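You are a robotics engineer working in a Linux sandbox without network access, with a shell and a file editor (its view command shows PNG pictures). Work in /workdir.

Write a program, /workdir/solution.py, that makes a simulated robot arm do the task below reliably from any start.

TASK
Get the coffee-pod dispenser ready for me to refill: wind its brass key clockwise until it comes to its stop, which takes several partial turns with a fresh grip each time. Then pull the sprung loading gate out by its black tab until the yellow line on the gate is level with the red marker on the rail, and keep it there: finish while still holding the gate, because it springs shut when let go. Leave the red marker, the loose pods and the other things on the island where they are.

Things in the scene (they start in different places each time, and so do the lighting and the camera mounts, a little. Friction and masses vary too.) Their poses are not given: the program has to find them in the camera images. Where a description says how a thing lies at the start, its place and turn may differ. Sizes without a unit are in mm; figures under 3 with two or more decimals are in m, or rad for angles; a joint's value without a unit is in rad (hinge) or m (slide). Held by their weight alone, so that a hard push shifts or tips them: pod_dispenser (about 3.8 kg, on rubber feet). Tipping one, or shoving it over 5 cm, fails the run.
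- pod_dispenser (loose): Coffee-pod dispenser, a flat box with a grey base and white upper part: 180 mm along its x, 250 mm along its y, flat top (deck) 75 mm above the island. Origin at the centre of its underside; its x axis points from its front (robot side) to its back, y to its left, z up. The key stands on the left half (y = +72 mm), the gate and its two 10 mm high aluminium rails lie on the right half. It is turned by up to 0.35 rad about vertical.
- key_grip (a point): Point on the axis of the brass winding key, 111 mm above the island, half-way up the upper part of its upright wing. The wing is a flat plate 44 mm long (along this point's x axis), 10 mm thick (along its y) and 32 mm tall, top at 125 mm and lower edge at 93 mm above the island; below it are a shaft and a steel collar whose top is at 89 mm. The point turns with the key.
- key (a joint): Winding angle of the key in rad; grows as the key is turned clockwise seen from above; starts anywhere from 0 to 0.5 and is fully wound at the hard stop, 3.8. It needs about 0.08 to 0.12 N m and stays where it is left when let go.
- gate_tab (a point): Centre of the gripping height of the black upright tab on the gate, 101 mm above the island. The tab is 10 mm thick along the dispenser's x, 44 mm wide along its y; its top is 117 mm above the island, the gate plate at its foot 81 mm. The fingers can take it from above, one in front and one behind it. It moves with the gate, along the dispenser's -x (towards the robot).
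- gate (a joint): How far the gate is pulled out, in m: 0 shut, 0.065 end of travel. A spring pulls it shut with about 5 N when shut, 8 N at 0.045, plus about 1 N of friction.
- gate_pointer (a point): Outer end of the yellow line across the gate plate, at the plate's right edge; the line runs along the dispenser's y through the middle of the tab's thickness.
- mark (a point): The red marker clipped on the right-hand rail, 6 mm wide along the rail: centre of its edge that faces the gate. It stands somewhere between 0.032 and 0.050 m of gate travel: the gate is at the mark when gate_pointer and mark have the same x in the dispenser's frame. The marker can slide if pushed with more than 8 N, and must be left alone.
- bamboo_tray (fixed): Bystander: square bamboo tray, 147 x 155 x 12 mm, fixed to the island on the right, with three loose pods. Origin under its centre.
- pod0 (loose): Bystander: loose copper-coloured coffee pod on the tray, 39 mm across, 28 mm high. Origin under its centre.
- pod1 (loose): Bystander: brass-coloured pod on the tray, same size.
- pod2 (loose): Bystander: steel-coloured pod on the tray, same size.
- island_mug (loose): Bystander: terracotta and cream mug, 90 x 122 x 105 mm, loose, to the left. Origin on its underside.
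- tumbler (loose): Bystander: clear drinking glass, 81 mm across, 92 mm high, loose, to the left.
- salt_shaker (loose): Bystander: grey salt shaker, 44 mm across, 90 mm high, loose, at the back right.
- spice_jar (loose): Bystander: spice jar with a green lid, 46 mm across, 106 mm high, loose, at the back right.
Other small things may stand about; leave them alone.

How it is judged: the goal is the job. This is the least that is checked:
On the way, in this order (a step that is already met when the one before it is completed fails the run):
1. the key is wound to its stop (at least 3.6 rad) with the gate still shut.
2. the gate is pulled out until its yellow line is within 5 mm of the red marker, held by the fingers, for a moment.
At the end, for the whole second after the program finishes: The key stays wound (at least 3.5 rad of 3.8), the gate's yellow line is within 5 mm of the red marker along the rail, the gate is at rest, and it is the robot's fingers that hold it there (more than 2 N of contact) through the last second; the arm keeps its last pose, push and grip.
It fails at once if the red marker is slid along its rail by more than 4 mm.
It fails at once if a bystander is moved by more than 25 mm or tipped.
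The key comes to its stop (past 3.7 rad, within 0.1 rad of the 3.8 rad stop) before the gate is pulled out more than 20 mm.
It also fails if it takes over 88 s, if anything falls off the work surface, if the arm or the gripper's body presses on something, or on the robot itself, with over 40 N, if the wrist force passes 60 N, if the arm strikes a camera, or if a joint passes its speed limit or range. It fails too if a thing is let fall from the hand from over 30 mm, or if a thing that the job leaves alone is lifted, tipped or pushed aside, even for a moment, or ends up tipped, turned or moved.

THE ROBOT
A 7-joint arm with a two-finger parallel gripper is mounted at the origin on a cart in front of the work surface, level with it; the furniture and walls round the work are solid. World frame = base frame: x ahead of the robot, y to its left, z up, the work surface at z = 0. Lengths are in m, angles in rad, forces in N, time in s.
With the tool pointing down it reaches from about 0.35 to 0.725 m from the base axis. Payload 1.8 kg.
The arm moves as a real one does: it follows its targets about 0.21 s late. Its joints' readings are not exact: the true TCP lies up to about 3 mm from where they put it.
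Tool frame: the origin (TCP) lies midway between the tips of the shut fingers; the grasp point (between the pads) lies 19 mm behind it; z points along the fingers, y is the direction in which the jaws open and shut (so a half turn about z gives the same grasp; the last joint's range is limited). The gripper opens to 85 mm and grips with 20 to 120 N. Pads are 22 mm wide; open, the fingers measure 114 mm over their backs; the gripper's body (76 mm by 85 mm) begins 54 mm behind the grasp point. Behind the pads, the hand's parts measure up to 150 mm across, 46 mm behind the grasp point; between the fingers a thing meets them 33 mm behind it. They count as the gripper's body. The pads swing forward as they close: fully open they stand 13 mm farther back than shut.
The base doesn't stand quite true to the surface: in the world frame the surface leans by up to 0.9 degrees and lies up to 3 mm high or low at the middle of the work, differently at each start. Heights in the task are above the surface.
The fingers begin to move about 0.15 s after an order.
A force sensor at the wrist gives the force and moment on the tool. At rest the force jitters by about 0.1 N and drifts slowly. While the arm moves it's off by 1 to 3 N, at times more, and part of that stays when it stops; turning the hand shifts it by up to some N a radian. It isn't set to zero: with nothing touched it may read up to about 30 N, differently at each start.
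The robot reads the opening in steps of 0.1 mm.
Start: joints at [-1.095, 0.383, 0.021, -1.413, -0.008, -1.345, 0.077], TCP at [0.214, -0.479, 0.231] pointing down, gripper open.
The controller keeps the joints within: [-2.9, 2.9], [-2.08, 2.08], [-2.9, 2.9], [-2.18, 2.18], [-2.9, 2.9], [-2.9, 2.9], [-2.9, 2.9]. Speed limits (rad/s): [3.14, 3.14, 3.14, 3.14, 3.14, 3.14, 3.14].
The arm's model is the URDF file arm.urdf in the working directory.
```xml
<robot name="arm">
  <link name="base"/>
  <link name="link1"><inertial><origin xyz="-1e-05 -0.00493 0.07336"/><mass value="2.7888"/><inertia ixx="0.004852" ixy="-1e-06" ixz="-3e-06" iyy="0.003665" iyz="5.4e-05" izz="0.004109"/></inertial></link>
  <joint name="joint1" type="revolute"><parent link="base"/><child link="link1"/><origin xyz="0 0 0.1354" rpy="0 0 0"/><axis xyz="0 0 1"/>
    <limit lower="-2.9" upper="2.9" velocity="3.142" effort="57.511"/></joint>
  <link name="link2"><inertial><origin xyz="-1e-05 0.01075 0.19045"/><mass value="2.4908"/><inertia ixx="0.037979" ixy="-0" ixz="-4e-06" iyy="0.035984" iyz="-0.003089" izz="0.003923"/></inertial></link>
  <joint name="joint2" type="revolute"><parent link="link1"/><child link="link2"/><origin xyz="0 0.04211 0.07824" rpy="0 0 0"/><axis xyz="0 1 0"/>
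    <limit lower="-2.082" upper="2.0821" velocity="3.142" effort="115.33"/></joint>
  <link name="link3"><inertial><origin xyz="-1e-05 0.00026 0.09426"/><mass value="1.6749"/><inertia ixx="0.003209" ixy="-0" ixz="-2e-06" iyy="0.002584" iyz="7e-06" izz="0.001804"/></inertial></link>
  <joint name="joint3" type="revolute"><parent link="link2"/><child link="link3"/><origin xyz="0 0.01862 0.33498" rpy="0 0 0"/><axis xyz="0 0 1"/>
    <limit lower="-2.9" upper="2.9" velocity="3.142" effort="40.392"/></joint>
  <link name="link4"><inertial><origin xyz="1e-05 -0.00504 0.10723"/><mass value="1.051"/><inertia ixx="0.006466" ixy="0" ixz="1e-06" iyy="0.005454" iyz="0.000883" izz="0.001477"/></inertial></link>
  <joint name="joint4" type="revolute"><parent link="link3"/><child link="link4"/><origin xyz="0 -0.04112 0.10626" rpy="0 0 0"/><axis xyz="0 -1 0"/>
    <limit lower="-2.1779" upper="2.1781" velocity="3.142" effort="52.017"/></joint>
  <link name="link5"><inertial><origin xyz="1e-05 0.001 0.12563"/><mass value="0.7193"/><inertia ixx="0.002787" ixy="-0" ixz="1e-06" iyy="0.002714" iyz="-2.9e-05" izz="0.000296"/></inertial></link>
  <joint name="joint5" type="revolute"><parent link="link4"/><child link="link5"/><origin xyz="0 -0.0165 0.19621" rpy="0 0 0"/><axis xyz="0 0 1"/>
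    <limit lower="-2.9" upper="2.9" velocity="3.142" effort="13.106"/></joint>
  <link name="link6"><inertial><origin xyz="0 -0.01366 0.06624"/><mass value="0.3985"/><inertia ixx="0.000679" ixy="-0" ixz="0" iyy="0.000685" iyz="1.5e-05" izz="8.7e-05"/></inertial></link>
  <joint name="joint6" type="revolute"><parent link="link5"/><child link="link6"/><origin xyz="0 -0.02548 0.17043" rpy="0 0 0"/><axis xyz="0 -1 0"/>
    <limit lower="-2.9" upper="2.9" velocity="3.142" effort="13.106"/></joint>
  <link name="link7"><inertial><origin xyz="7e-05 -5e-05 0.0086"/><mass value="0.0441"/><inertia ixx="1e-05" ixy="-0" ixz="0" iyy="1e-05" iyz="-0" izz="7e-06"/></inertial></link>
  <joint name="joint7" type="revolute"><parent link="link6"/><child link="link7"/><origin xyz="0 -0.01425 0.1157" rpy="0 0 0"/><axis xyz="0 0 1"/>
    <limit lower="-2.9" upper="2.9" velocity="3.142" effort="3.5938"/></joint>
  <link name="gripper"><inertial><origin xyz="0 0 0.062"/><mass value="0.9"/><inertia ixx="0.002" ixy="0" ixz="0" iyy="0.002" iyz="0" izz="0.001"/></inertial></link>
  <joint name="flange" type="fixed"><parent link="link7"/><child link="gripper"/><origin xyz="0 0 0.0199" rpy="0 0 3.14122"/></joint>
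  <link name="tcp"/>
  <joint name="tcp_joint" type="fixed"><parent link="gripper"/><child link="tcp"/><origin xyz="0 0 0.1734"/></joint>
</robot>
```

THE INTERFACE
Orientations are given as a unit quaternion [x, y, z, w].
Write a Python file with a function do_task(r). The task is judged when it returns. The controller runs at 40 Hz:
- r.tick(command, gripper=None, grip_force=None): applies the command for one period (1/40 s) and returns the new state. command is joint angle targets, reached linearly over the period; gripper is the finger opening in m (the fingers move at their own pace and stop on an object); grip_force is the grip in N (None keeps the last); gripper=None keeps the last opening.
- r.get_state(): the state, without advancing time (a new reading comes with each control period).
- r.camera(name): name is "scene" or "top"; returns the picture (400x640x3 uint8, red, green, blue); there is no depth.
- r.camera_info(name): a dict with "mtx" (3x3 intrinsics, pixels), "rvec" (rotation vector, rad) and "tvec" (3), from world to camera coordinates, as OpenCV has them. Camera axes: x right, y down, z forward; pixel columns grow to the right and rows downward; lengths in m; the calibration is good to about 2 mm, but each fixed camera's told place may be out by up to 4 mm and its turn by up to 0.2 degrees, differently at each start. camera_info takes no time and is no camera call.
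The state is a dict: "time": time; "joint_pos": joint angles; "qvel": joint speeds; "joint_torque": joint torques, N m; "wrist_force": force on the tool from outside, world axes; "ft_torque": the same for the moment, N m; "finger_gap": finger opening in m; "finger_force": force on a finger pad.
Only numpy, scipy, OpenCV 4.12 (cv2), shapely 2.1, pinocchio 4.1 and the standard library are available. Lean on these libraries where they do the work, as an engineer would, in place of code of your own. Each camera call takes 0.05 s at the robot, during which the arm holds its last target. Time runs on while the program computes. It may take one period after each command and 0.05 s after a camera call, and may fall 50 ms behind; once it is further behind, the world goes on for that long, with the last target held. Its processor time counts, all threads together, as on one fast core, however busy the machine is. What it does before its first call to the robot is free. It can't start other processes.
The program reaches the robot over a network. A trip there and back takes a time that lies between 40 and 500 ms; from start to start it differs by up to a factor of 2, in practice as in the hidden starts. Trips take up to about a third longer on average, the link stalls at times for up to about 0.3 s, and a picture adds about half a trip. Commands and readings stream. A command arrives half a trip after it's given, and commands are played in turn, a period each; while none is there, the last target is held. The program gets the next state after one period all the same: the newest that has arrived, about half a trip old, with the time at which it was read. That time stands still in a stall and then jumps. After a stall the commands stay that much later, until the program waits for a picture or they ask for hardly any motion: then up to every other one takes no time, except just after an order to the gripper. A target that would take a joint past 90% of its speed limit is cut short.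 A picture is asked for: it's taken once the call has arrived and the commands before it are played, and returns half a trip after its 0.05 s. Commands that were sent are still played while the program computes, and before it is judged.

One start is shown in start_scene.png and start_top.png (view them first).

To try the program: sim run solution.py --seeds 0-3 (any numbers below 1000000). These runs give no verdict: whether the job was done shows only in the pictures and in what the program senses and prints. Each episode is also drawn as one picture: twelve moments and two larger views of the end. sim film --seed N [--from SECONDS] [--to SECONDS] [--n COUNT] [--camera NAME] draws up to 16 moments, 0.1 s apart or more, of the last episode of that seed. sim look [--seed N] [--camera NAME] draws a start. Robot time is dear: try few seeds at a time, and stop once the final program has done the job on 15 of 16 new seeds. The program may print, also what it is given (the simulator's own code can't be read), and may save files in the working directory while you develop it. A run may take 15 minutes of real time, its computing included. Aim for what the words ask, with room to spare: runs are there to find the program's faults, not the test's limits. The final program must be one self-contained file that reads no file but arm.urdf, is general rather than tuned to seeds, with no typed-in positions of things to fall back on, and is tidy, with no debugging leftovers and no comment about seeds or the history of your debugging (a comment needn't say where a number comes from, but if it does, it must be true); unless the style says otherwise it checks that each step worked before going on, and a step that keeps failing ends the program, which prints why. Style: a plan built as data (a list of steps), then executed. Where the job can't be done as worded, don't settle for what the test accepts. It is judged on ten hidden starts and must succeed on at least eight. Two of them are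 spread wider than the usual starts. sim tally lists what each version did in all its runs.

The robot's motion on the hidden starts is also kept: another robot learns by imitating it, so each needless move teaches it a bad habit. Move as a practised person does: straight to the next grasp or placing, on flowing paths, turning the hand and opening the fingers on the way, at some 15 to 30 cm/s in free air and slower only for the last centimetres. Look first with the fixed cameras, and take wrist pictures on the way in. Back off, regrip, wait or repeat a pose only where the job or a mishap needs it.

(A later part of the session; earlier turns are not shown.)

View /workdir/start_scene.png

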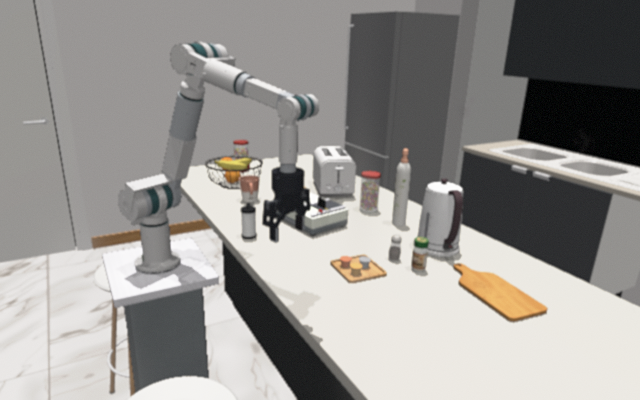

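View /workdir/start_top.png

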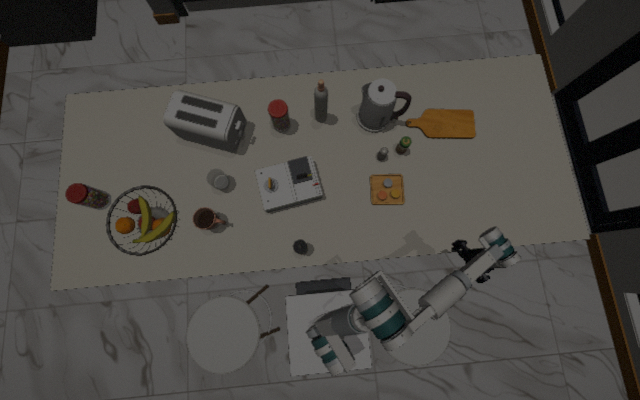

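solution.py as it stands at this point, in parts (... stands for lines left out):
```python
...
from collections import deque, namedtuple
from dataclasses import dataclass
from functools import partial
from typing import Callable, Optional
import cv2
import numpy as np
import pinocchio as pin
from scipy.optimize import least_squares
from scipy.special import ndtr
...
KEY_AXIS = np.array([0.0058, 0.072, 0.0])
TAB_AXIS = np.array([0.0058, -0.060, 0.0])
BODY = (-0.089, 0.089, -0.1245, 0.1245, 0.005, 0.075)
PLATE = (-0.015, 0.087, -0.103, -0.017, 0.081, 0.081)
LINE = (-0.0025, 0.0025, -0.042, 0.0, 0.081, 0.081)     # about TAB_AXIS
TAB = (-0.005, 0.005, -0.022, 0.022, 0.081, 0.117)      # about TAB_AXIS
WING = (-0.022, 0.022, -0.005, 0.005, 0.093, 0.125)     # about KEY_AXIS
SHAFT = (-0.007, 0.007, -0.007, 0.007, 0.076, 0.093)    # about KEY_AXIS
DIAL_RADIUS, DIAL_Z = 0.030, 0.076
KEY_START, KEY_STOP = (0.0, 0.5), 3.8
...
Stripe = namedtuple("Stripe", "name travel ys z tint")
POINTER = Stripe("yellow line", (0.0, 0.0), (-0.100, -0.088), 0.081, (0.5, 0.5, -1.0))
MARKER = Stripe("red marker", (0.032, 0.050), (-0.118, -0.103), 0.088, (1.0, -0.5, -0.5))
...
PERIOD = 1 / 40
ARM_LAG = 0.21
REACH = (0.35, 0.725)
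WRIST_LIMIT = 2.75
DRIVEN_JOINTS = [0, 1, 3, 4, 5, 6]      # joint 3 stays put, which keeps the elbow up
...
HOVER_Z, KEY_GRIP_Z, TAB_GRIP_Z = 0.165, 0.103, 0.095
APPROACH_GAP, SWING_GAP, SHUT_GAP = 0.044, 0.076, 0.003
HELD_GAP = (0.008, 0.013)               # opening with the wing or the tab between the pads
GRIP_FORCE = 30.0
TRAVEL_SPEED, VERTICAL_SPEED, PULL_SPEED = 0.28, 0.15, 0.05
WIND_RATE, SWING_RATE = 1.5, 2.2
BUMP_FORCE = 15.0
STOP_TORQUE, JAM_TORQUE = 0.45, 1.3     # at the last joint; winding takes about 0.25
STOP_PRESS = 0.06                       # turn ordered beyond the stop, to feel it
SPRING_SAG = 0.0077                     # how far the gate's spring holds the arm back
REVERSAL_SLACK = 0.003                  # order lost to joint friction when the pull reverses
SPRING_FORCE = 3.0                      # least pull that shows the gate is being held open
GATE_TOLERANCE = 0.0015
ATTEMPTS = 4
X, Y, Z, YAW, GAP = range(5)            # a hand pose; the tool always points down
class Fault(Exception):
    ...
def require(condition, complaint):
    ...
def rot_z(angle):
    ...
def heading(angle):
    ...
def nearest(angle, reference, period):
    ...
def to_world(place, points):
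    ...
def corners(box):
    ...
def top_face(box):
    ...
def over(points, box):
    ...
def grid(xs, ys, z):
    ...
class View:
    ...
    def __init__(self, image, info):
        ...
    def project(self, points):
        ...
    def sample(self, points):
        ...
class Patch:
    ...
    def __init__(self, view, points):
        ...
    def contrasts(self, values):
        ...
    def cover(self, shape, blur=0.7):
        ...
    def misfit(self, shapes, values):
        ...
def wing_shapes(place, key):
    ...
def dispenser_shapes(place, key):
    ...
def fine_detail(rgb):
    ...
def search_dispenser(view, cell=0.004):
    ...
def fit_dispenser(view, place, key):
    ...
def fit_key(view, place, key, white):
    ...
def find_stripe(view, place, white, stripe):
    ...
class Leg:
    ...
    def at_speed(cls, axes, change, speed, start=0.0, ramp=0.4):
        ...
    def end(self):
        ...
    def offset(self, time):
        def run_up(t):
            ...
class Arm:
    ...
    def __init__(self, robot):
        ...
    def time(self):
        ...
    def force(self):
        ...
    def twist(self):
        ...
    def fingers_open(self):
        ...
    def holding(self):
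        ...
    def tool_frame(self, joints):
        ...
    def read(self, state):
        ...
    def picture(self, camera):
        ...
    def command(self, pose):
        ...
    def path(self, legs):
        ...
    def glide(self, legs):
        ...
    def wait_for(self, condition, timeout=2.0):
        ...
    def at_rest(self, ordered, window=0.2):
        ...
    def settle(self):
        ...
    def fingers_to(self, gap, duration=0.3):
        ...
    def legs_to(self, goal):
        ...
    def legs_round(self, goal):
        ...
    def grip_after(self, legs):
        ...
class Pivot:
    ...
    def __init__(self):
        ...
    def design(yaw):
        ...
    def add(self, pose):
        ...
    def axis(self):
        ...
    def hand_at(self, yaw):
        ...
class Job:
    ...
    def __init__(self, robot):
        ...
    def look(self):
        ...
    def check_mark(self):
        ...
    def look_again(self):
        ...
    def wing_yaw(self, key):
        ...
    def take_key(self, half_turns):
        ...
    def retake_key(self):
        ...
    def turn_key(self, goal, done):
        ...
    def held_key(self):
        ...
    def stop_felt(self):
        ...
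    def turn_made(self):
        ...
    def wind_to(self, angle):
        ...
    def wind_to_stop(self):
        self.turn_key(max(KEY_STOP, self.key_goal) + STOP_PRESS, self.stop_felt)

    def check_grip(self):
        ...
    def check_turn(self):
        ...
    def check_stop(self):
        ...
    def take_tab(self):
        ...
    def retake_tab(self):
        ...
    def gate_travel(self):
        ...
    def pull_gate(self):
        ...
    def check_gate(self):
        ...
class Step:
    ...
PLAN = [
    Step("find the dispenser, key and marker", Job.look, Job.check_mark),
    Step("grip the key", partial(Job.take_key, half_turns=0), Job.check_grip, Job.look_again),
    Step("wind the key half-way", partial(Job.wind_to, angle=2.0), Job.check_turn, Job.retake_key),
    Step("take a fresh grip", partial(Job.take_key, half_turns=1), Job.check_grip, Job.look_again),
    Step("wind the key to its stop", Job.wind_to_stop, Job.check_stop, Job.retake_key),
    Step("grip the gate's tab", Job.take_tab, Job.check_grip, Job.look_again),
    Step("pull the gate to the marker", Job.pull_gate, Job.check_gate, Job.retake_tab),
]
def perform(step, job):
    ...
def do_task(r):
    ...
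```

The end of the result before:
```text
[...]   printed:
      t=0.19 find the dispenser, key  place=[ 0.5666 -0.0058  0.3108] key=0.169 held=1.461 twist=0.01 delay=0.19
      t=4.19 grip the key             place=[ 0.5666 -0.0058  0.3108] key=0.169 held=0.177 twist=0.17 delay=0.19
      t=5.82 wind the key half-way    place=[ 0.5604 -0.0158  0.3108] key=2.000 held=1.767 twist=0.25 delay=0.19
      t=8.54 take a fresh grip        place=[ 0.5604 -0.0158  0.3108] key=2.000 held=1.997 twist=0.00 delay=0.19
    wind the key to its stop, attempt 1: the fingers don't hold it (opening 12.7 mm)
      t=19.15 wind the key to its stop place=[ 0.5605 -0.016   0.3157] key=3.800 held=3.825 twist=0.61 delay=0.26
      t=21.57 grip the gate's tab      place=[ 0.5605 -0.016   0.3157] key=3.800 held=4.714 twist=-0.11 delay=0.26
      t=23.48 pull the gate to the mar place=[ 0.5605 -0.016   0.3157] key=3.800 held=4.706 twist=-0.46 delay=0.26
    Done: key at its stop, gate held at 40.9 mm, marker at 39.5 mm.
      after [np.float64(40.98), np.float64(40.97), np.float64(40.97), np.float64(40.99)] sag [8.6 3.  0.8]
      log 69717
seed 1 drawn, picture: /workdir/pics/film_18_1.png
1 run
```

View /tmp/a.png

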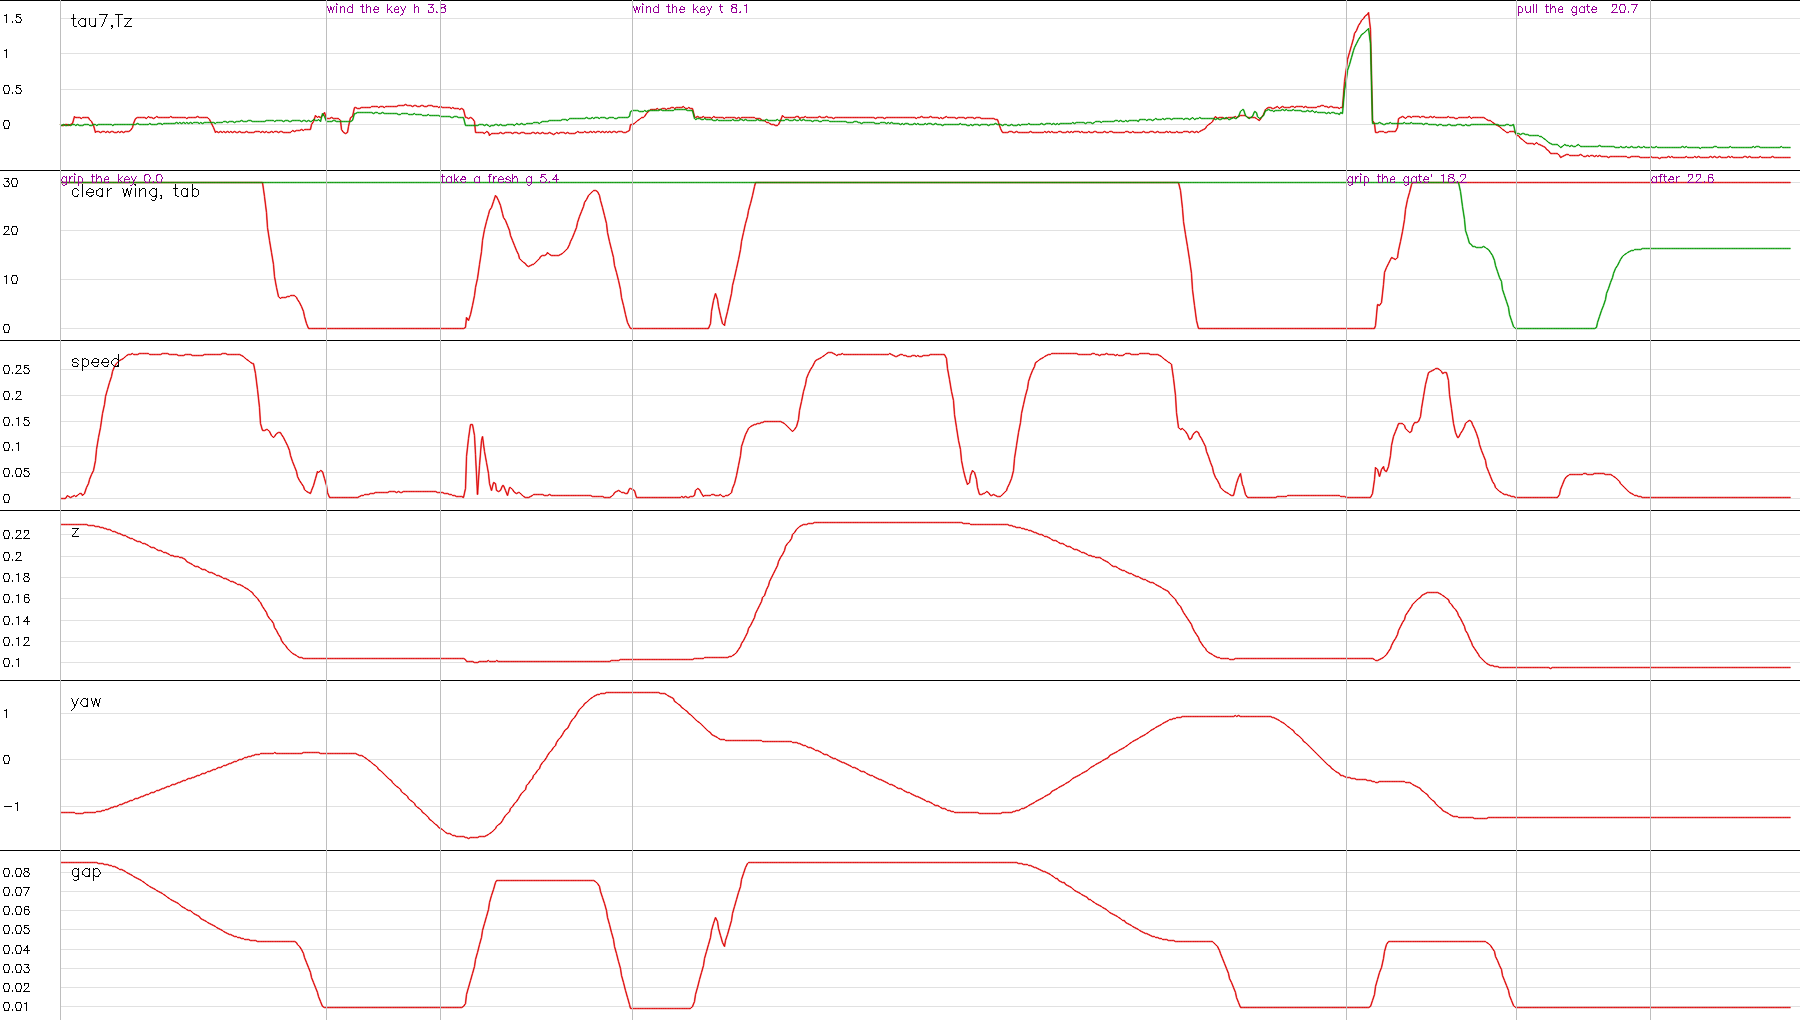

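```bash
cd /workdir; sed -i 's/max(KEY_STOP, self.key_goal) + STOP_PRESS/max(KEY_STOP, self.held_key()) + STOP_PRESS/' solution.py; sed -n '1,/^# -* motion/p' solution.py; sim run solution.py --seeds 2000-2003
```

```text
"""Wind the pod dispenser's key to its stop, then hold its gate open at the red marker.

A model of the dispenser is fitted to one picture from the top camera. From then on the work
is done by feel: the arm is soft enough to yield to what it grips, so its joint readings tell
where the key's axis and the tab really are. The job itself is PLAN, at the end of the file.
"""
from collections import deque, namedtuple
from dataclasses import dataclass
from functools import partial
from typing import Callable, Optional

import cv2
import numpy as np
import pinocchio as pin
from scipy.optimize import least_squares
from scipy.special import ndtr

# The dispenser in its own frame, gate shut. Boxes are (x0, x1, y0, y1, z0, z1).
KEY_AXIS = np.array([0.0058, 0.072, 0.0])
TAB_AXIS = np.array([0.0058, -0.060, 0.0])
BODY = (-0.089, 0.089, -0.1245, 0.1245, 0.005, 0.075)
PLATE = (-0.015, 0.087, -0.103, -0.017, 0.081, 0.081)
LINE = (-0.0025, 0.0025, -0.042, 0.0, 0.081, 0.081)     # about TAB_AXIS
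TAB = (-0.005, 0.005, -0.022, 0.022, 0.081, 0.117)      # about TAB_AXIS
WING = (-0.022, 0.022, -0.005, 0.005, 0.093, 0.125)     # about KEY_AXIS
SHAFT = (-0.007, 0.007, -0.007, 0.007, 0.076, 0.093)    # about KEY_AXIS
DIAL_RADIUS, DIAL_Z = 0.030, 0.076
KEY_START, KEY_STOP = (0.0, 0.5), 3.8

# Coloured stripes: the range of gate travel they lie in, their extent in y, height and RGB weights.
Stripe = namedtuple("Stripe", "name travel ys z tint")
POINTER = Stripe("yellow line", (0.0, 0.0), (-0.100, -0.088), 0.081, (0.5, 0.5, -1.0))
MARKER = Stripe("red marker", (0.032, 0.050), (-0.118, -0.103), 0.088, (1.0, -0.5, -0.5))

# The robot.
PERIOD = 1 / 40
ARM_LAG = 0.21
REACH = (0.35, 0.725)
WRIST_LIMIT = 2.75
DRIVEN_JOINTS = [0, 1, 3, 4, 5, 6]      # joint 3 stays put, which keeps the elbow up

# How the job is done. Heights are those of the fingertips.
HOVER_Z, KEY_GRIP_Z, TAB_GRIP_Z = 0.165, 0.103, 0.095
APPROACH_GAP, SWING_GAP, SHUT_GAP = 0.044, 0.076, 0.003
HELD_GAP = (0.008, 0.013)               # opening with the wing or the tab between the pads
GRIP_FORCE = 30.0
TRAVEL_SPEED, VERTICAL_SPEED, PULL_SPEED = 0.28, 0.15, 0.05
WIND_RATE, SWING_RATE = 1.5, 2.2
BUMP_FORCE = 15.0
STOP_TORQUE, JAM_TORQUE = 0.45, 1.3     # at the last joint; winding takes about 0.25
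STOP_PRESS = 0.06                       # turn ordered beyond the stop, to feel it
SPRING_SAG = 0.0077                     # how far the gate's spring holds the arm back
REVERSAL_SLACK = 0.003                  # order lost to joint friction when the pull reverses
SPRING_FORCE = 3.0                      # least pull that shows the gate is being held open
GATE_TOLERANCE = 0.0015
ATTEMPTS = 4

X, Y, Z, YAW, GAP = range(5)            # a hand pose; the tool always points down


class Fault(Exception):
    """A step did not work; the message says why."""


def require(condition, complaint):
    if not condition:
        raise Fault(complaint)


# ---------------------------------------------------------------- geometry

def rot_z(angle):
    return pin.rpy.rpyToMatrix(0.0, 0.0, float(angle))


def heading(angle):
    return np.array([np.cos(angle), np.sin(angle)])


def nearest(angle, reference, period):
    """The angle, shifted by whole periods to lie closest to the reference."""
    return angle + period * np.round((reference - angle) / period)


def to_world(place, points):
    """Points of the dispenser in the world, given its place (x, y, yaw)."""
    return np.asarray(points) @ rot_z(place[2]).T + [place[0], place[1], 0.0]


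def corners(box):
    return np.array([[x, y, z] for x in box[0:2] for y in box[2:4] for z in box[4:6]])


def top_face(box):
    return corners(box)[1::2]


def over(points, box):
    x, y = points[..., 0], points[..., 1]
    return (box[0] < x) & (x < box[1]) & (box[2] < y) & (y < box[3])


def grid(xs, ys, z):
    x, y = np.meshgrid(xs, ys, indexing="ij")
    return np.stack([x, y, np.full_like(x, z)], axis=-1)


# ---------------------------------------------------------------- vision

class View:
    """A picture with its calibration."""

    def __init__(self, image, info):
        self.image = image.astype(np.float32)
        self.matrix = np.asarray(info["mtx"], float)
        self.rotation = cv2.Rodrigues(np.asarray(info["rvec"], float))[0]
        self.shift = np.ravel(info["tvec"])

    def project(self, points):
        uvw = (points @ self.rotation.T + self.shift) @ self.matrix.T
        return uvw[..., :2] / uvw[..., 2:]

    def sample(self, points):
        """Colours seen at a grid of world points."""
        uv = self.project(points).astype(np.float32)
        return cv2.remap(self.image, uv[..., 0], uv[..., 1], cv2.INTER_LINEAR)


class Patch:
    """The pixels inside the outline of some world points, to be compared with a model."""

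    def __init__(self, view, points):
        outline = cv2.convexHull(np.round(view.project(points)).astype(np.int32))
        mask = cv2.fillConvexPoly(np.zeros(view.image.shape[:2], np.uint8), outline, 1)
        rows, cols = np.nonzero(mask)
        self.view, self.pixels, self.colours = view, np.c_[cols, rows], view.image[rows, cols].astype(float)
        index = np.full(mask.shape, -1)
        index[rows, cols] = np.arange(len(rows))
        pairs = np.c_[[index[:-2].ravel(), index[2:].ravel()], [index[:, :-2].ravel(), index[:, 2:].ravel()]]
        self.pairs = pairs[:, pairs.min(axis=0) >= 0]

    def contrasts(self, values):
        """Differences between nearby pixels, which a shadow changes only along its edge."""
        return values[self.pairs[0]] - values[self.pairs[1]]

    def cover(self, shape, blur=0.7):
        """The share of each pixel that a convex shape covers."""
        uv = self.view.project(shape)
        hull = uv[cv2.convexHull(uv.astype(np.float32), returnPoints=False)[:, 0]]
        edges = np.roll(hull, -1, axis=0) - hull
        normals = np.c_[-edges[:, 1], edges[:, 0]] / np.linalg.norm(edges, axis=1)[:, None]
        depth = (normals @ self.pixels.T - (normals * hull).sum(axis=1)[:, None]).min(axis=0)
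        return ndtr(depth / blur)

    def misfit(self, shapes, values):
        """Contrast residuals of painting the shapes, nearest first, each in its best-fitting colour."""
        uncovered, shares = np.ones(len(self.pixels)), []
        for shape in shapes:
            shares.append(uncovered * self.cover(shape))
            uncovered = uncovered - shares[-1]
        model, seen = self.contrasts(np.transpose(shares)), self.contrasts(values)
        palette = np.linalg.solve(model.T @ model + 1e-6 * np.eye(len(shapes)), model.T @ seen)
        return (model @ palette - seen).ravel()


def wing_shapes(place, key):
    turn = rot_z(-key).T
    return [to_world(place, shape @ turn + KEY_AXIS) for shape in (top_face(WING), corners(WING))]


def dispenser_shapes(place, key):
    rim = np.linspace(0.0, 2 * np.pi, 16, endpoint=False)
    dial = np.c_[DIAL_RADIUS * heading(rim).T, np.full(len(rim), DIAL_Z)]
    fixed = [corners(SHAFT) + KEY_AXIS, dial + KEY_AXIS, corners(TAB) + TAB_AXIS,
             top_face(LINE) + TAB_AXIS, top_face(PLATE), top_face(BODY), corners(BODY)]
    return wing_shapes(place, key) + [to_world(place, shape) for shape in fixed]


def fine_detail(rgb):
    """Brightness and warmth of colour, freed of the lighting's strength, cast and broad shadows."""
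    log = np.log(rgb + 10.0)
    channels = cv2.GaussianBlur(np.dstack([log.mean(axis=2), 2.0 * (log[..., 0] - log[..., 2])]), (0, 0), 1.0)
    return np.clip(channels - cv2.GaussianBlur(channels, (0, 0), 3.0), -0.3, 0.3)


def search_dispenser(view, cell=0.004):
    """Rough place of the dispenser, by matching its deck's pattern all over the work area."""
    deck = grid(np.arange(BODY[0] + cell, BODY[1], cell), np.arange(BODY[2] + cell, BODY[3], cell), 0.0)
    from_key = np.linalg.norm(deck - KEY_AXIS, axis=-1)
    pattern = np.full(deck.shape, 110.0, np.float32)
    pattern[over(deck, PLATE)] = 40.0
    pattern[over(deck - TAB_AXIS, TAB)] = 15.0
    pattern[from_key < DIAL_RADIUS] = 90.0
    pattern[over(deck - KEY_AXIS, WING)] = (100.0, 75.0, 35.0)
    pattern = fine_detail(pattern)

    span = np.arange(-0.45, 0.45, cell)
    matches = []
    for yaw in np.linspace(-0.6, 0.6, 17):
        points = to_world((np.mean(REACH), 0.0, yaw), grid(span, span, PLATE[5]))
        scores = cv2.matchTemplate(fine_detail(view.sample(points)), pattern, cv2.TM_CCOEFF_NORMED)
        _, score, _, (col, row) = cv2.minMaxLoc(scores)
        origin = points[row, col] - rot_z(yaw) @ deck[0, 0]
        matches.append((score, origin[0], origin[1], yaw))
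    score, *place = max(matches)
    require(score > 0.45, f"nothing in the picture looks like the dispenser (best match {score:.2f})")
    return np.array(place)


def fit_dispenser(view, place, key):
    """The dispenser's place to a fraction of a pixel, and the colour of its white deck."""
    patch = Patch(view, to_world(place, top_face(BODY) * [1.12, 1.1, 1.0]))
    fit = least_squares(lambda p: patch.misfit(dispenser_shapes(p[:3], p[3]), patch.colours),
                        np.r_[place, key], x_scale=[0.001, 0.001, 0.01, 0.1],
                        loss="soft_l1", f_scale=5.0, ftol=1e-4, max_nfev=25)
    return fit.x[:3], np.median(patch.colours, axis=0)


def fit_key(view, place, key, white):
    """The key's angle, from the wing's brass tint, which its shadow doesn't share."""
    patch = Patch(view, to_world(place, corners((-0.035, 0.035, -0.035, 0.035, DIAL_Z, WING[5])) + KEY_AXIS))
    tint = (patch.colours / white) @ [1.0, 0.0, -1.0]
    require(np.ptp(tint) > 0.2, "the brass key can't be seen")
    fit = least_squares(lambda p: patch.misfit(wing_shapes(np.r_[p[:2], place[2]], p[2]), tint),
                        np.r_[place[:2], key], x_scale=[0.001, 0.001, 0.1], max_nfev=25)
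    return fit.x[2]


def find_stripe(view, place, white, stripe):
    """Where a coloured stripe lies along the gate's travel, from the middle of the shut tab."""
    travel = np.arange(stripe.travel[0] - 0.016, stripe.travel[1] + 0.016, 0.0005)
    points = grid(TAB_AXIS[0] - travel, np.linspace(*stripe.ys, 12), stripe.z)
    tint = (view.sample(to_world(place, points)).mean(axis=1) / white) @ stripe.tint
    tint -= np.median(tint)
    require(tint.max() > 0.08, f"the {stripe.name} can't be seen")
    return np.average(travel, weights=np.clip(tint - 0.25 * tint.max(), 0.0, None))


# ---------------------------------------------------------------- motion
seed 2000: ran (16.4 s, 0.23 s of it while the program computed)
  peaks (forces smoothed over 0.04 s; joint_speed as a share of its limit): {'wrist_N': 13.41, 'joint_speed': 0.72}
  printed:
    Done: key at its stop, gate held at 37.1 mm, marker at 36.5 mm.
seed 2001: ran (16.89 s, 0.2 s of it while the program computed)
  peaks (forces smoothed over 0.04 s; joint_speed as a share of its limit): {'wrist_N': 11.5, 'joint_speed': 0.72}
  printed:
    Done: key at its stop, gate held at 36.5 mm, marker at 37.4 mm.
seed 2002: ran (16.54 s, 0.23 s of it while the program computed)
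  peaks (forces smoothed over 0.04 s; joint_speed as a share of its limit): {'wrist_N': 12.46, 'joint_speed': 0.72}
  printed:
    Done: key at its stop, gate held at 33.8 mm, marker at 34.7 mm.
seed 2003: ran (16.14 s, 0.22 s of it while the program computed)
  peaks (forces smoothed over 0.04 s; joint_speed as a share of its limit): {'wrist_N': 9.85, 'joint_speed': 0.71}
  printed:
    Done: key at its stop, gate held at 35.1 mm, marker at 34.7 mm.
seed 2000 drawn, picture: /workdir/pics/film_22_2000.png
seed 2001 drawn, picture: /workdir/pics/film_22_2001.png
seed 2002 drawn, picture: /workdir/pics/film_22_2002.png
seed 2003 drawn, picture: /workdir/pics/film_22_2003.png
4 run
```

```bash
cd /workdir; python3 - <<'E'
from solution import *
import solution,pickle,glob,sys,itertools,io,contextlib
info=pickle.load(open('dev/data/s3.pkl','rb'))['top_info'];V={}
req=solution.require
def rq(c,m):
    l=sys._getframe(1).f_locals
    if 'tint' in l: V.setdefault(m,[]).append(l['tint'].max())
solution.require=rq
for f in sorted(glob.glob('dev/looks/*.png')):
    v=View(cv2.imread(f)[...,::-1],info);p,w=fit_dispenser(v,search_dispenser(v),.25);fit_key(v,p,.25,w);find_stripe(v,p,w,MARKER);find_stripe(v,p,w,POINTER)
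for k in V: print(k,np.sort(V[k])[:4].round(2))
solution.require=req
class R:
    def __init__(s): s.q=np.array([-1.095,.383,.021,-1.413,-.008,-1.345,.077]);s.g=.085;s.t=0;s.v=0;s.m=0;s.job=None
    def get_state(s):
        stop=s.job and s.job.half_turns and s.job.held_key()>3.81
        return dict(time=s.t,joint_pos=s.q,finger_gap=max(s.g,.0096),finger_force=30*(s.g<.009),wrist_force=np.array([8.*(s.g<.009),0,0]),joint_torque=np.ones(7)*(.6 if stop else .2))
    def tick(s,q,g,f):
        s.v=max(s.v,np.abs(q-s.q).max()*40);s.m=max(s.m,abs(q[6]));s.q=q.copy();s.t+=.025;s.g=s.g if g is None else g;return s.get_state()
solution.SPRING_SAG=0
for x,y,a,k in [(x,y,a,k) for x,y in((.42,.22),(.42,-.22),(.42,0),(.68,.2),(.68,-.2),(.71,0)) for a,k in((-.5,.5),(.5,0))]:
    r=R();j=Job(r);r.job=j;j.place=np.array([x,y,a]);j.key=k;j.mark=.05
    ok=all(perform(s,j) for s in PLAN[1:]);print(x,y,a,'key radius',np.hypot(*to_world((x,y,a),KEY_AXIS)[:2]).round(3),ok,round(r.v,2),round(r.m,2))
E
```

View /workdir/pics/film_22_2001.png

```text
the brass key can't be seen [0.53 0.57 0.61 0.62]
the red marker can't be seen [0.39 0.42 0.45 0.46]
the yellow line can't be seen [0.24 0.34 0.34 0.35]
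0.42 0.22 -0.5 key radius 0.538 True 2.2 2.75
0.42 0.22 0.5 key radius 0.484 True 2.2 2.22
0.42 -0.22 -0.5 key radius 0.487 True 2.2 2.25
0.42 -0.22 0.5 key radius 0.42 True 2.2 1.92
0.42 0 -0.5 key radius 0.464 True 2.2 2.72
0.42 0 0.5 key radius 0.396 True 2.2 1.77
0.68 0.2 -0.5 key radius 0.765 True 2.2 2.75
0.68 0.2 0.5 key radius 0.703 True 2.2 1.95
0.68 -0.2 -0.5 key radius 0.733 True 2.2 2.37
0.68 -0.2 0.5 key radius 0.664 True 2.2 1.78
0.71 0 -0.5 key radius 0.752 True 2.2 2.64
0.71 0 0.5 key radius 0.684 True 2.2 1.66
```

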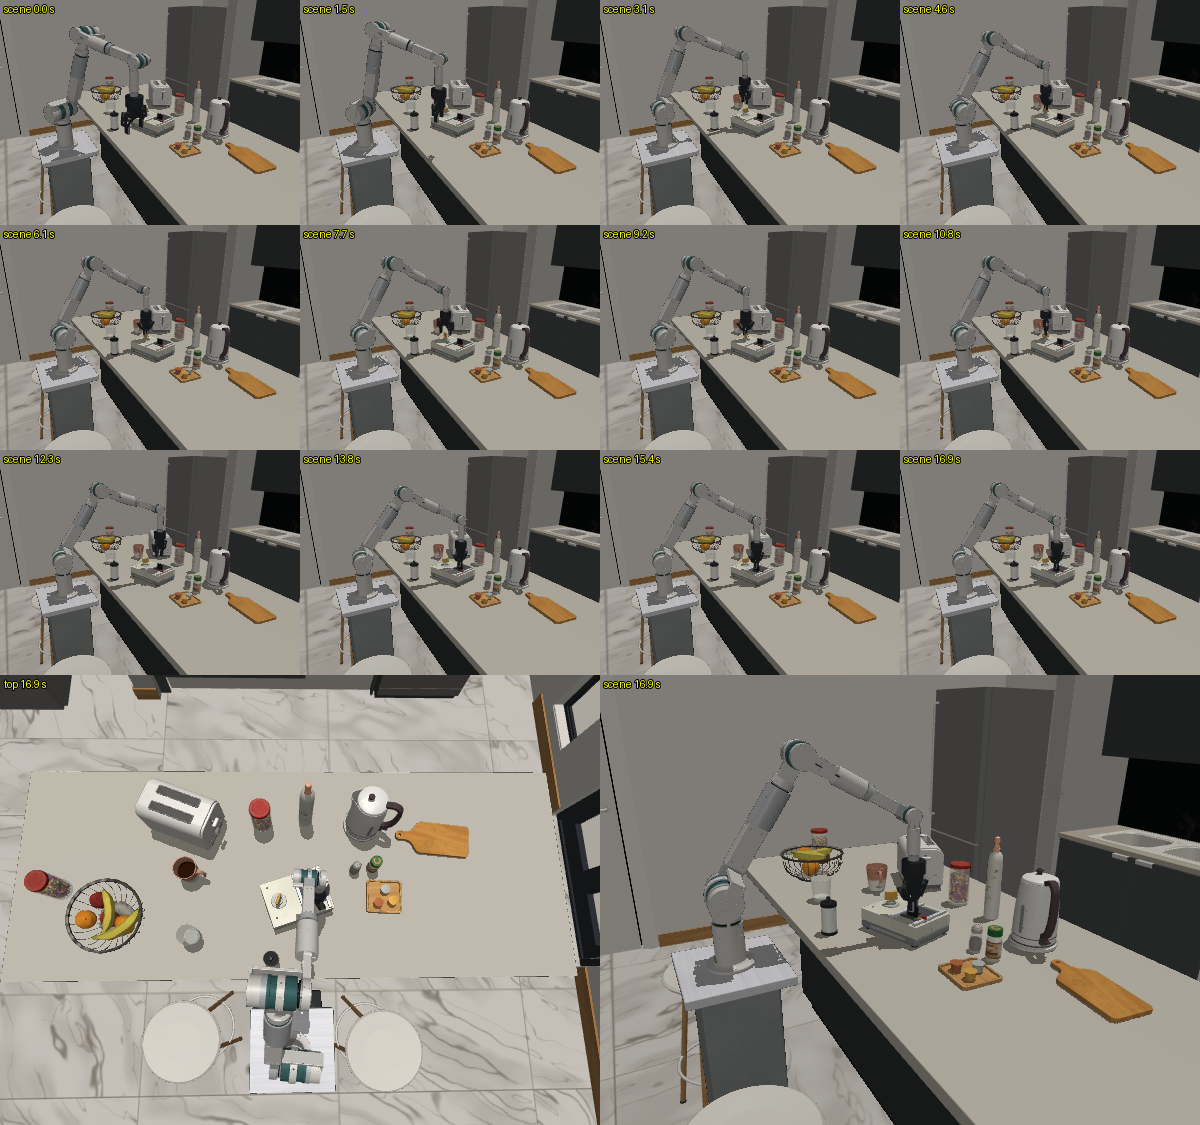

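```bash
cd /workdir; sim run solution.py --seeds 2004-2009 | grep -v drawn; sim run solution.py --seeds 2010-2015 | grep -v drawn; sim tally solution.py
python3 - <<'E'
import cv2,glob,numpy as np
T=[];S=[]
for s in range(2000,2016):
    im=cv2.imread(glob.glob(f'pics/film_*_{s}.png')[0]);top=im[675:,:600]
    g=top[160:275,235:385];t=cv2.resize(g,None,fx=3,fy=3,interpolation=cv2.INTER_CUBIC);cv2.putText(t,str(s),(5,20),0,.6,(0,0,255),2);T.append(t)
    a=im[:225,:300].astype(int);b=im[450:675,900:1200].astype(int);d=(np.abs(a-b).max(2)>25);o=b.astype(np.uint8);o[d]=(255,0,255);S.append(cv2.resize(o[60:190,80:280],None,fx=2.25,fy=2.25,interpolation=cv2.INTER_NEAREST))
for n,X in(('a',T),('b',S)): cv2.imwrite(f'/tmp/{n}.png',np.vstack([np.hstack(X[i:i+4]) for i in range(0,16,4)]))
E
```

View /tmp/a.png

View /tmp/b.png

```text
seed 2004: ran (15.47 s, 0.25 s of it while the program computed)
  peaks (forces smoothed over 0.04 s; joint_speed as a share of its limit): {'wrist_N': 10.77, 'joint_speed': 0.72}
  printed:
    Done: key at its stop, gate held at 33.6 mm, marker at 32.9 mm.
seed 2005: ran (17.31 s, 0.23 s of it while the program computed)
  peaks (forces smoothed over 0.04 s; joint_speed as a share of its limit): {'wrist_N': 9.8, 'joint_speed': 0.72}
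  printed:
    pull the gate to the marker, attempt 1: the gate is +1.8 mm from the marker
    Done: key at its stop, gate held at 42.9 mm, marker at 42.7 mm.
seed 2006: ran (17.32 s, 0.27 s of it while the program computed)
  peaks (forces smoothed over 0.04 s; joint_speed as a share of its limit): {'wrist_N': 14.8, 'joint_speed': 0.71}
  printed:
    Done: key at its stop, gate held at 48.2 mm, marker at 49.0 mm.
seed 2007: ran (15.97 s, 0.24 s of it while the program computed)
  peaks (forces smoothed over 0.04 s; joint_speed as a share of its limit): {'wrist_N': 11.65, 'joint_speed': 0.73}
  printed:
    Done: key at its stop, gate held at 42.9 mm, marker at 43.1 mm.
seed 2008: ran (16.23 s, 0.21 s of it while the program computed)
  peaks (forces smoothed over 0.04 s; joint_speed as a share of its limit): {'wrist_N': 10.6, 'joint_speed': 0.71}
  printed:
    Done: key at its stop, gate held at 44.9 mm, marker at 45.7 mm.
seed 2009: ran (16.65 s, 0.22 s of it while the program computed)
  peaks (forces smoothed over 0.04 s; joint_speed as a share of its limit): {'wrist_N': 11.48, 'joint_speed': 0.72}
  printed:
    Done: key at its stop, gate held at 34.1 mm, marker at 35.0 mm.
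6 run
seed 2010: ran (16.07 s, 0.3 s of it while the program computed)
  peaks (forces smoothed over 0.04 s; joint_speed as a share of its limit): {'wrist_N': 10.68, 'joint_speed': 0.72}
  printed:
    Done: key at its stop, gate held at 40.6 mm, marker at 40.6 mm.
seed 2011: ran (15.7 s, 0.24 s of it while the program computed)
  peaks (forces smoothed over 0.04 s; joint_speed as a share of its limit): {'wrist_N': 11.73, 'joint_speed': 0.71}
  printed:
    Done: key at its stop, gate held at 39.0 mm, marker at 38.2 mm.
seed 2012: ran (15.72 s, 0.23 s of it while the program computed)
  peaks (forces smoothed over 0.04 s; joint_speed as a share of its limit): {'wrist_N': 10.4, 'joint_speed': 0.72}
  printed:
    Done: key at its stop, gate held at 45.5 mm, marker at 46.4 mm.
seed 2013: ran (15.96 s, 0.26 s of it while the program computed)
  peaks (forces smoothed over 0.04 s; joint_speed as a share of its limit): {'wrist_N': 11.5, 'joint_speed': 0.71}
  printed:
    Done: key at its stop, gate held at 40.8 mm, marker at 41.0 mm.
seed 2014: ran (16.77 s, 0.23 s of it while the program computed)
  peaks (forces smoothed over 0.04 s; joint_speed as a share of its limit): {'wrist_N': 10.43, 'joint_speed': 0.71}
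  printed:
    Done: key at its stop, gate held at 48.8 mm, marker at 49.6 mm.
seed 2015: ran (16.17 s, 0.23 s of it while the program computed)
  peaks (forces smoothed over 0.04 s; joint_speed as a share of its limit): {'wrist_N': 11.96, 'joint_speed': 0.71}
  printed:
    Done: key at its stop, gate held at 34.2 mm, marker at 34.2 mm.
6 run
version 1, dev/grab.py: 6 runs, on seeds 0-5; peak wrist force 1 N, highest fall 0 mm, largest shift of a thing to be left alone 1 mm
version 2, dev/exp.py: 1 runs, on seeds 3; peak wrist force 9 N, highest fall 0 mm, largest shift of a thing to be left alone 0 mm
version 3, dev/logged.py: 2 runs, on seeds 4-5; peak wrist force 11 N, highest fall 0 mm, largest shift of a thing to be left alone 1 mm
version 4, dev/logged.py: 4 runs, on seeds 111,117,139,147; peak wrist force 21 N, highest fall 0 mm, largest shift of a thing to be left alone 1 mm
version 5, dev/logged.py: 4 runs, on seeds 0-2,111; peak wrist force 12 N, highest fall 0 mm, largest shift of a thing to be left alone 1 mm
version 6, dev/stress.py: 1 runs, on seeds 1; peak wrist force 12 N, highest fall 0 mm, largest shift of a thing to be left alone 1 mm
version 7, solution.py as it stands: 16 runs, on seeds 2000-2015; peak wrist force 15 N, highest fall 0 mm, largest shift of a thing to be left alone 1 mm
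```

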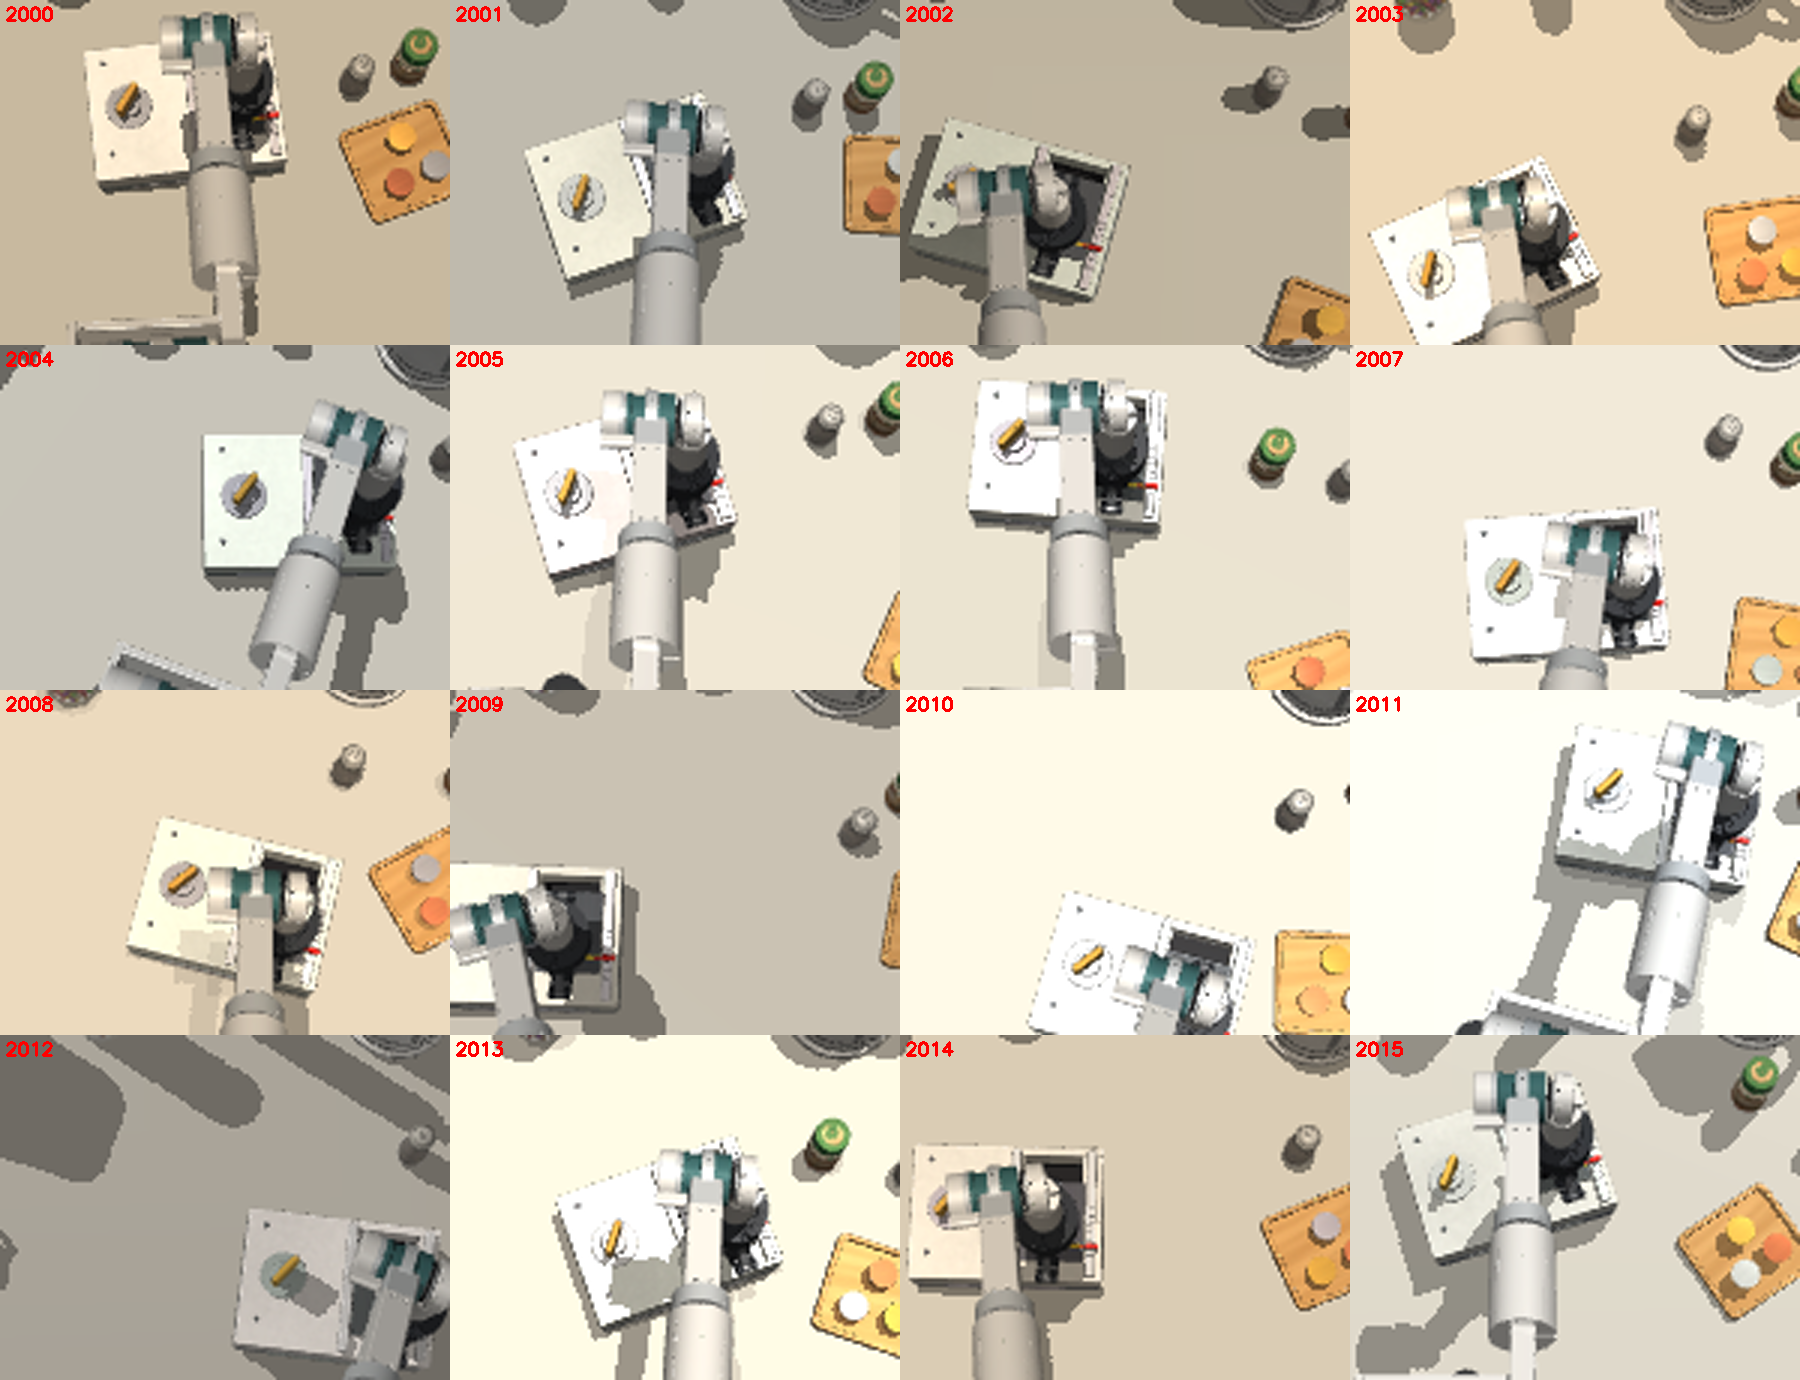

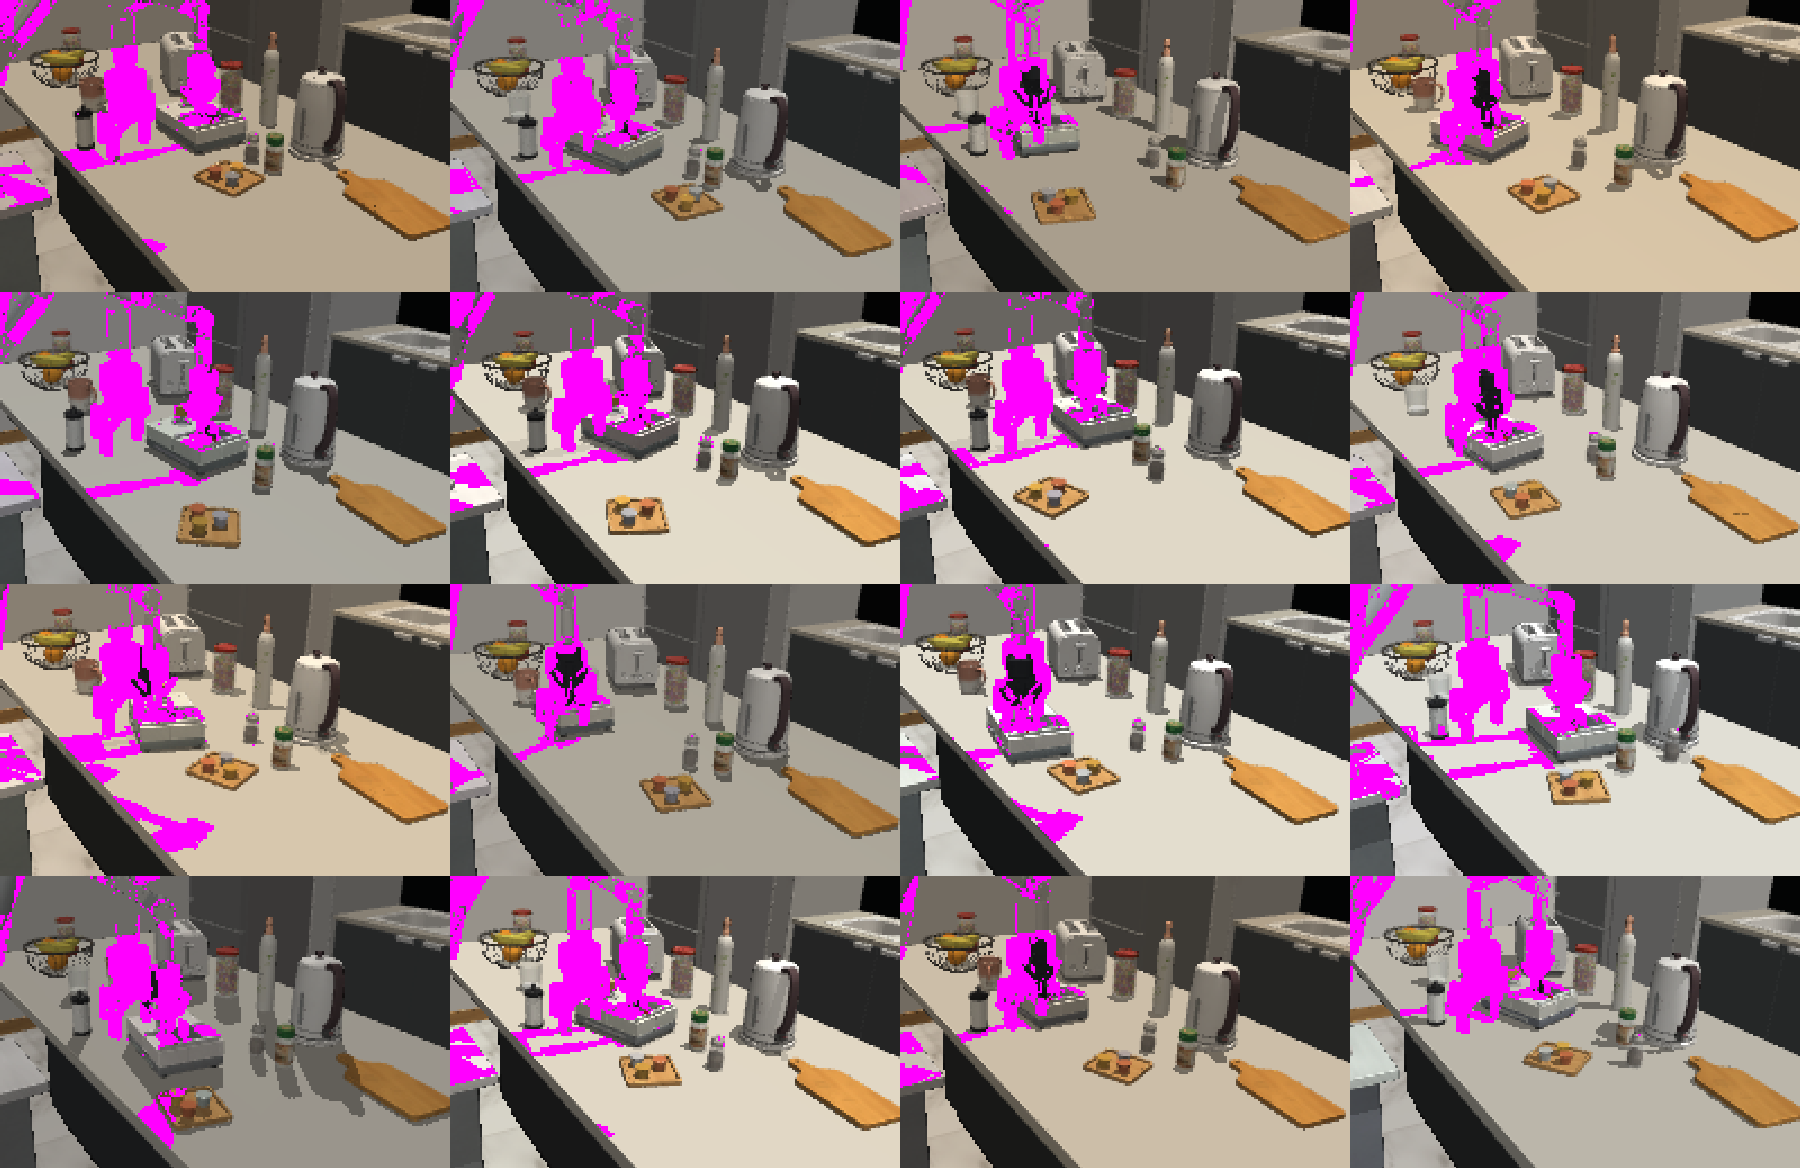

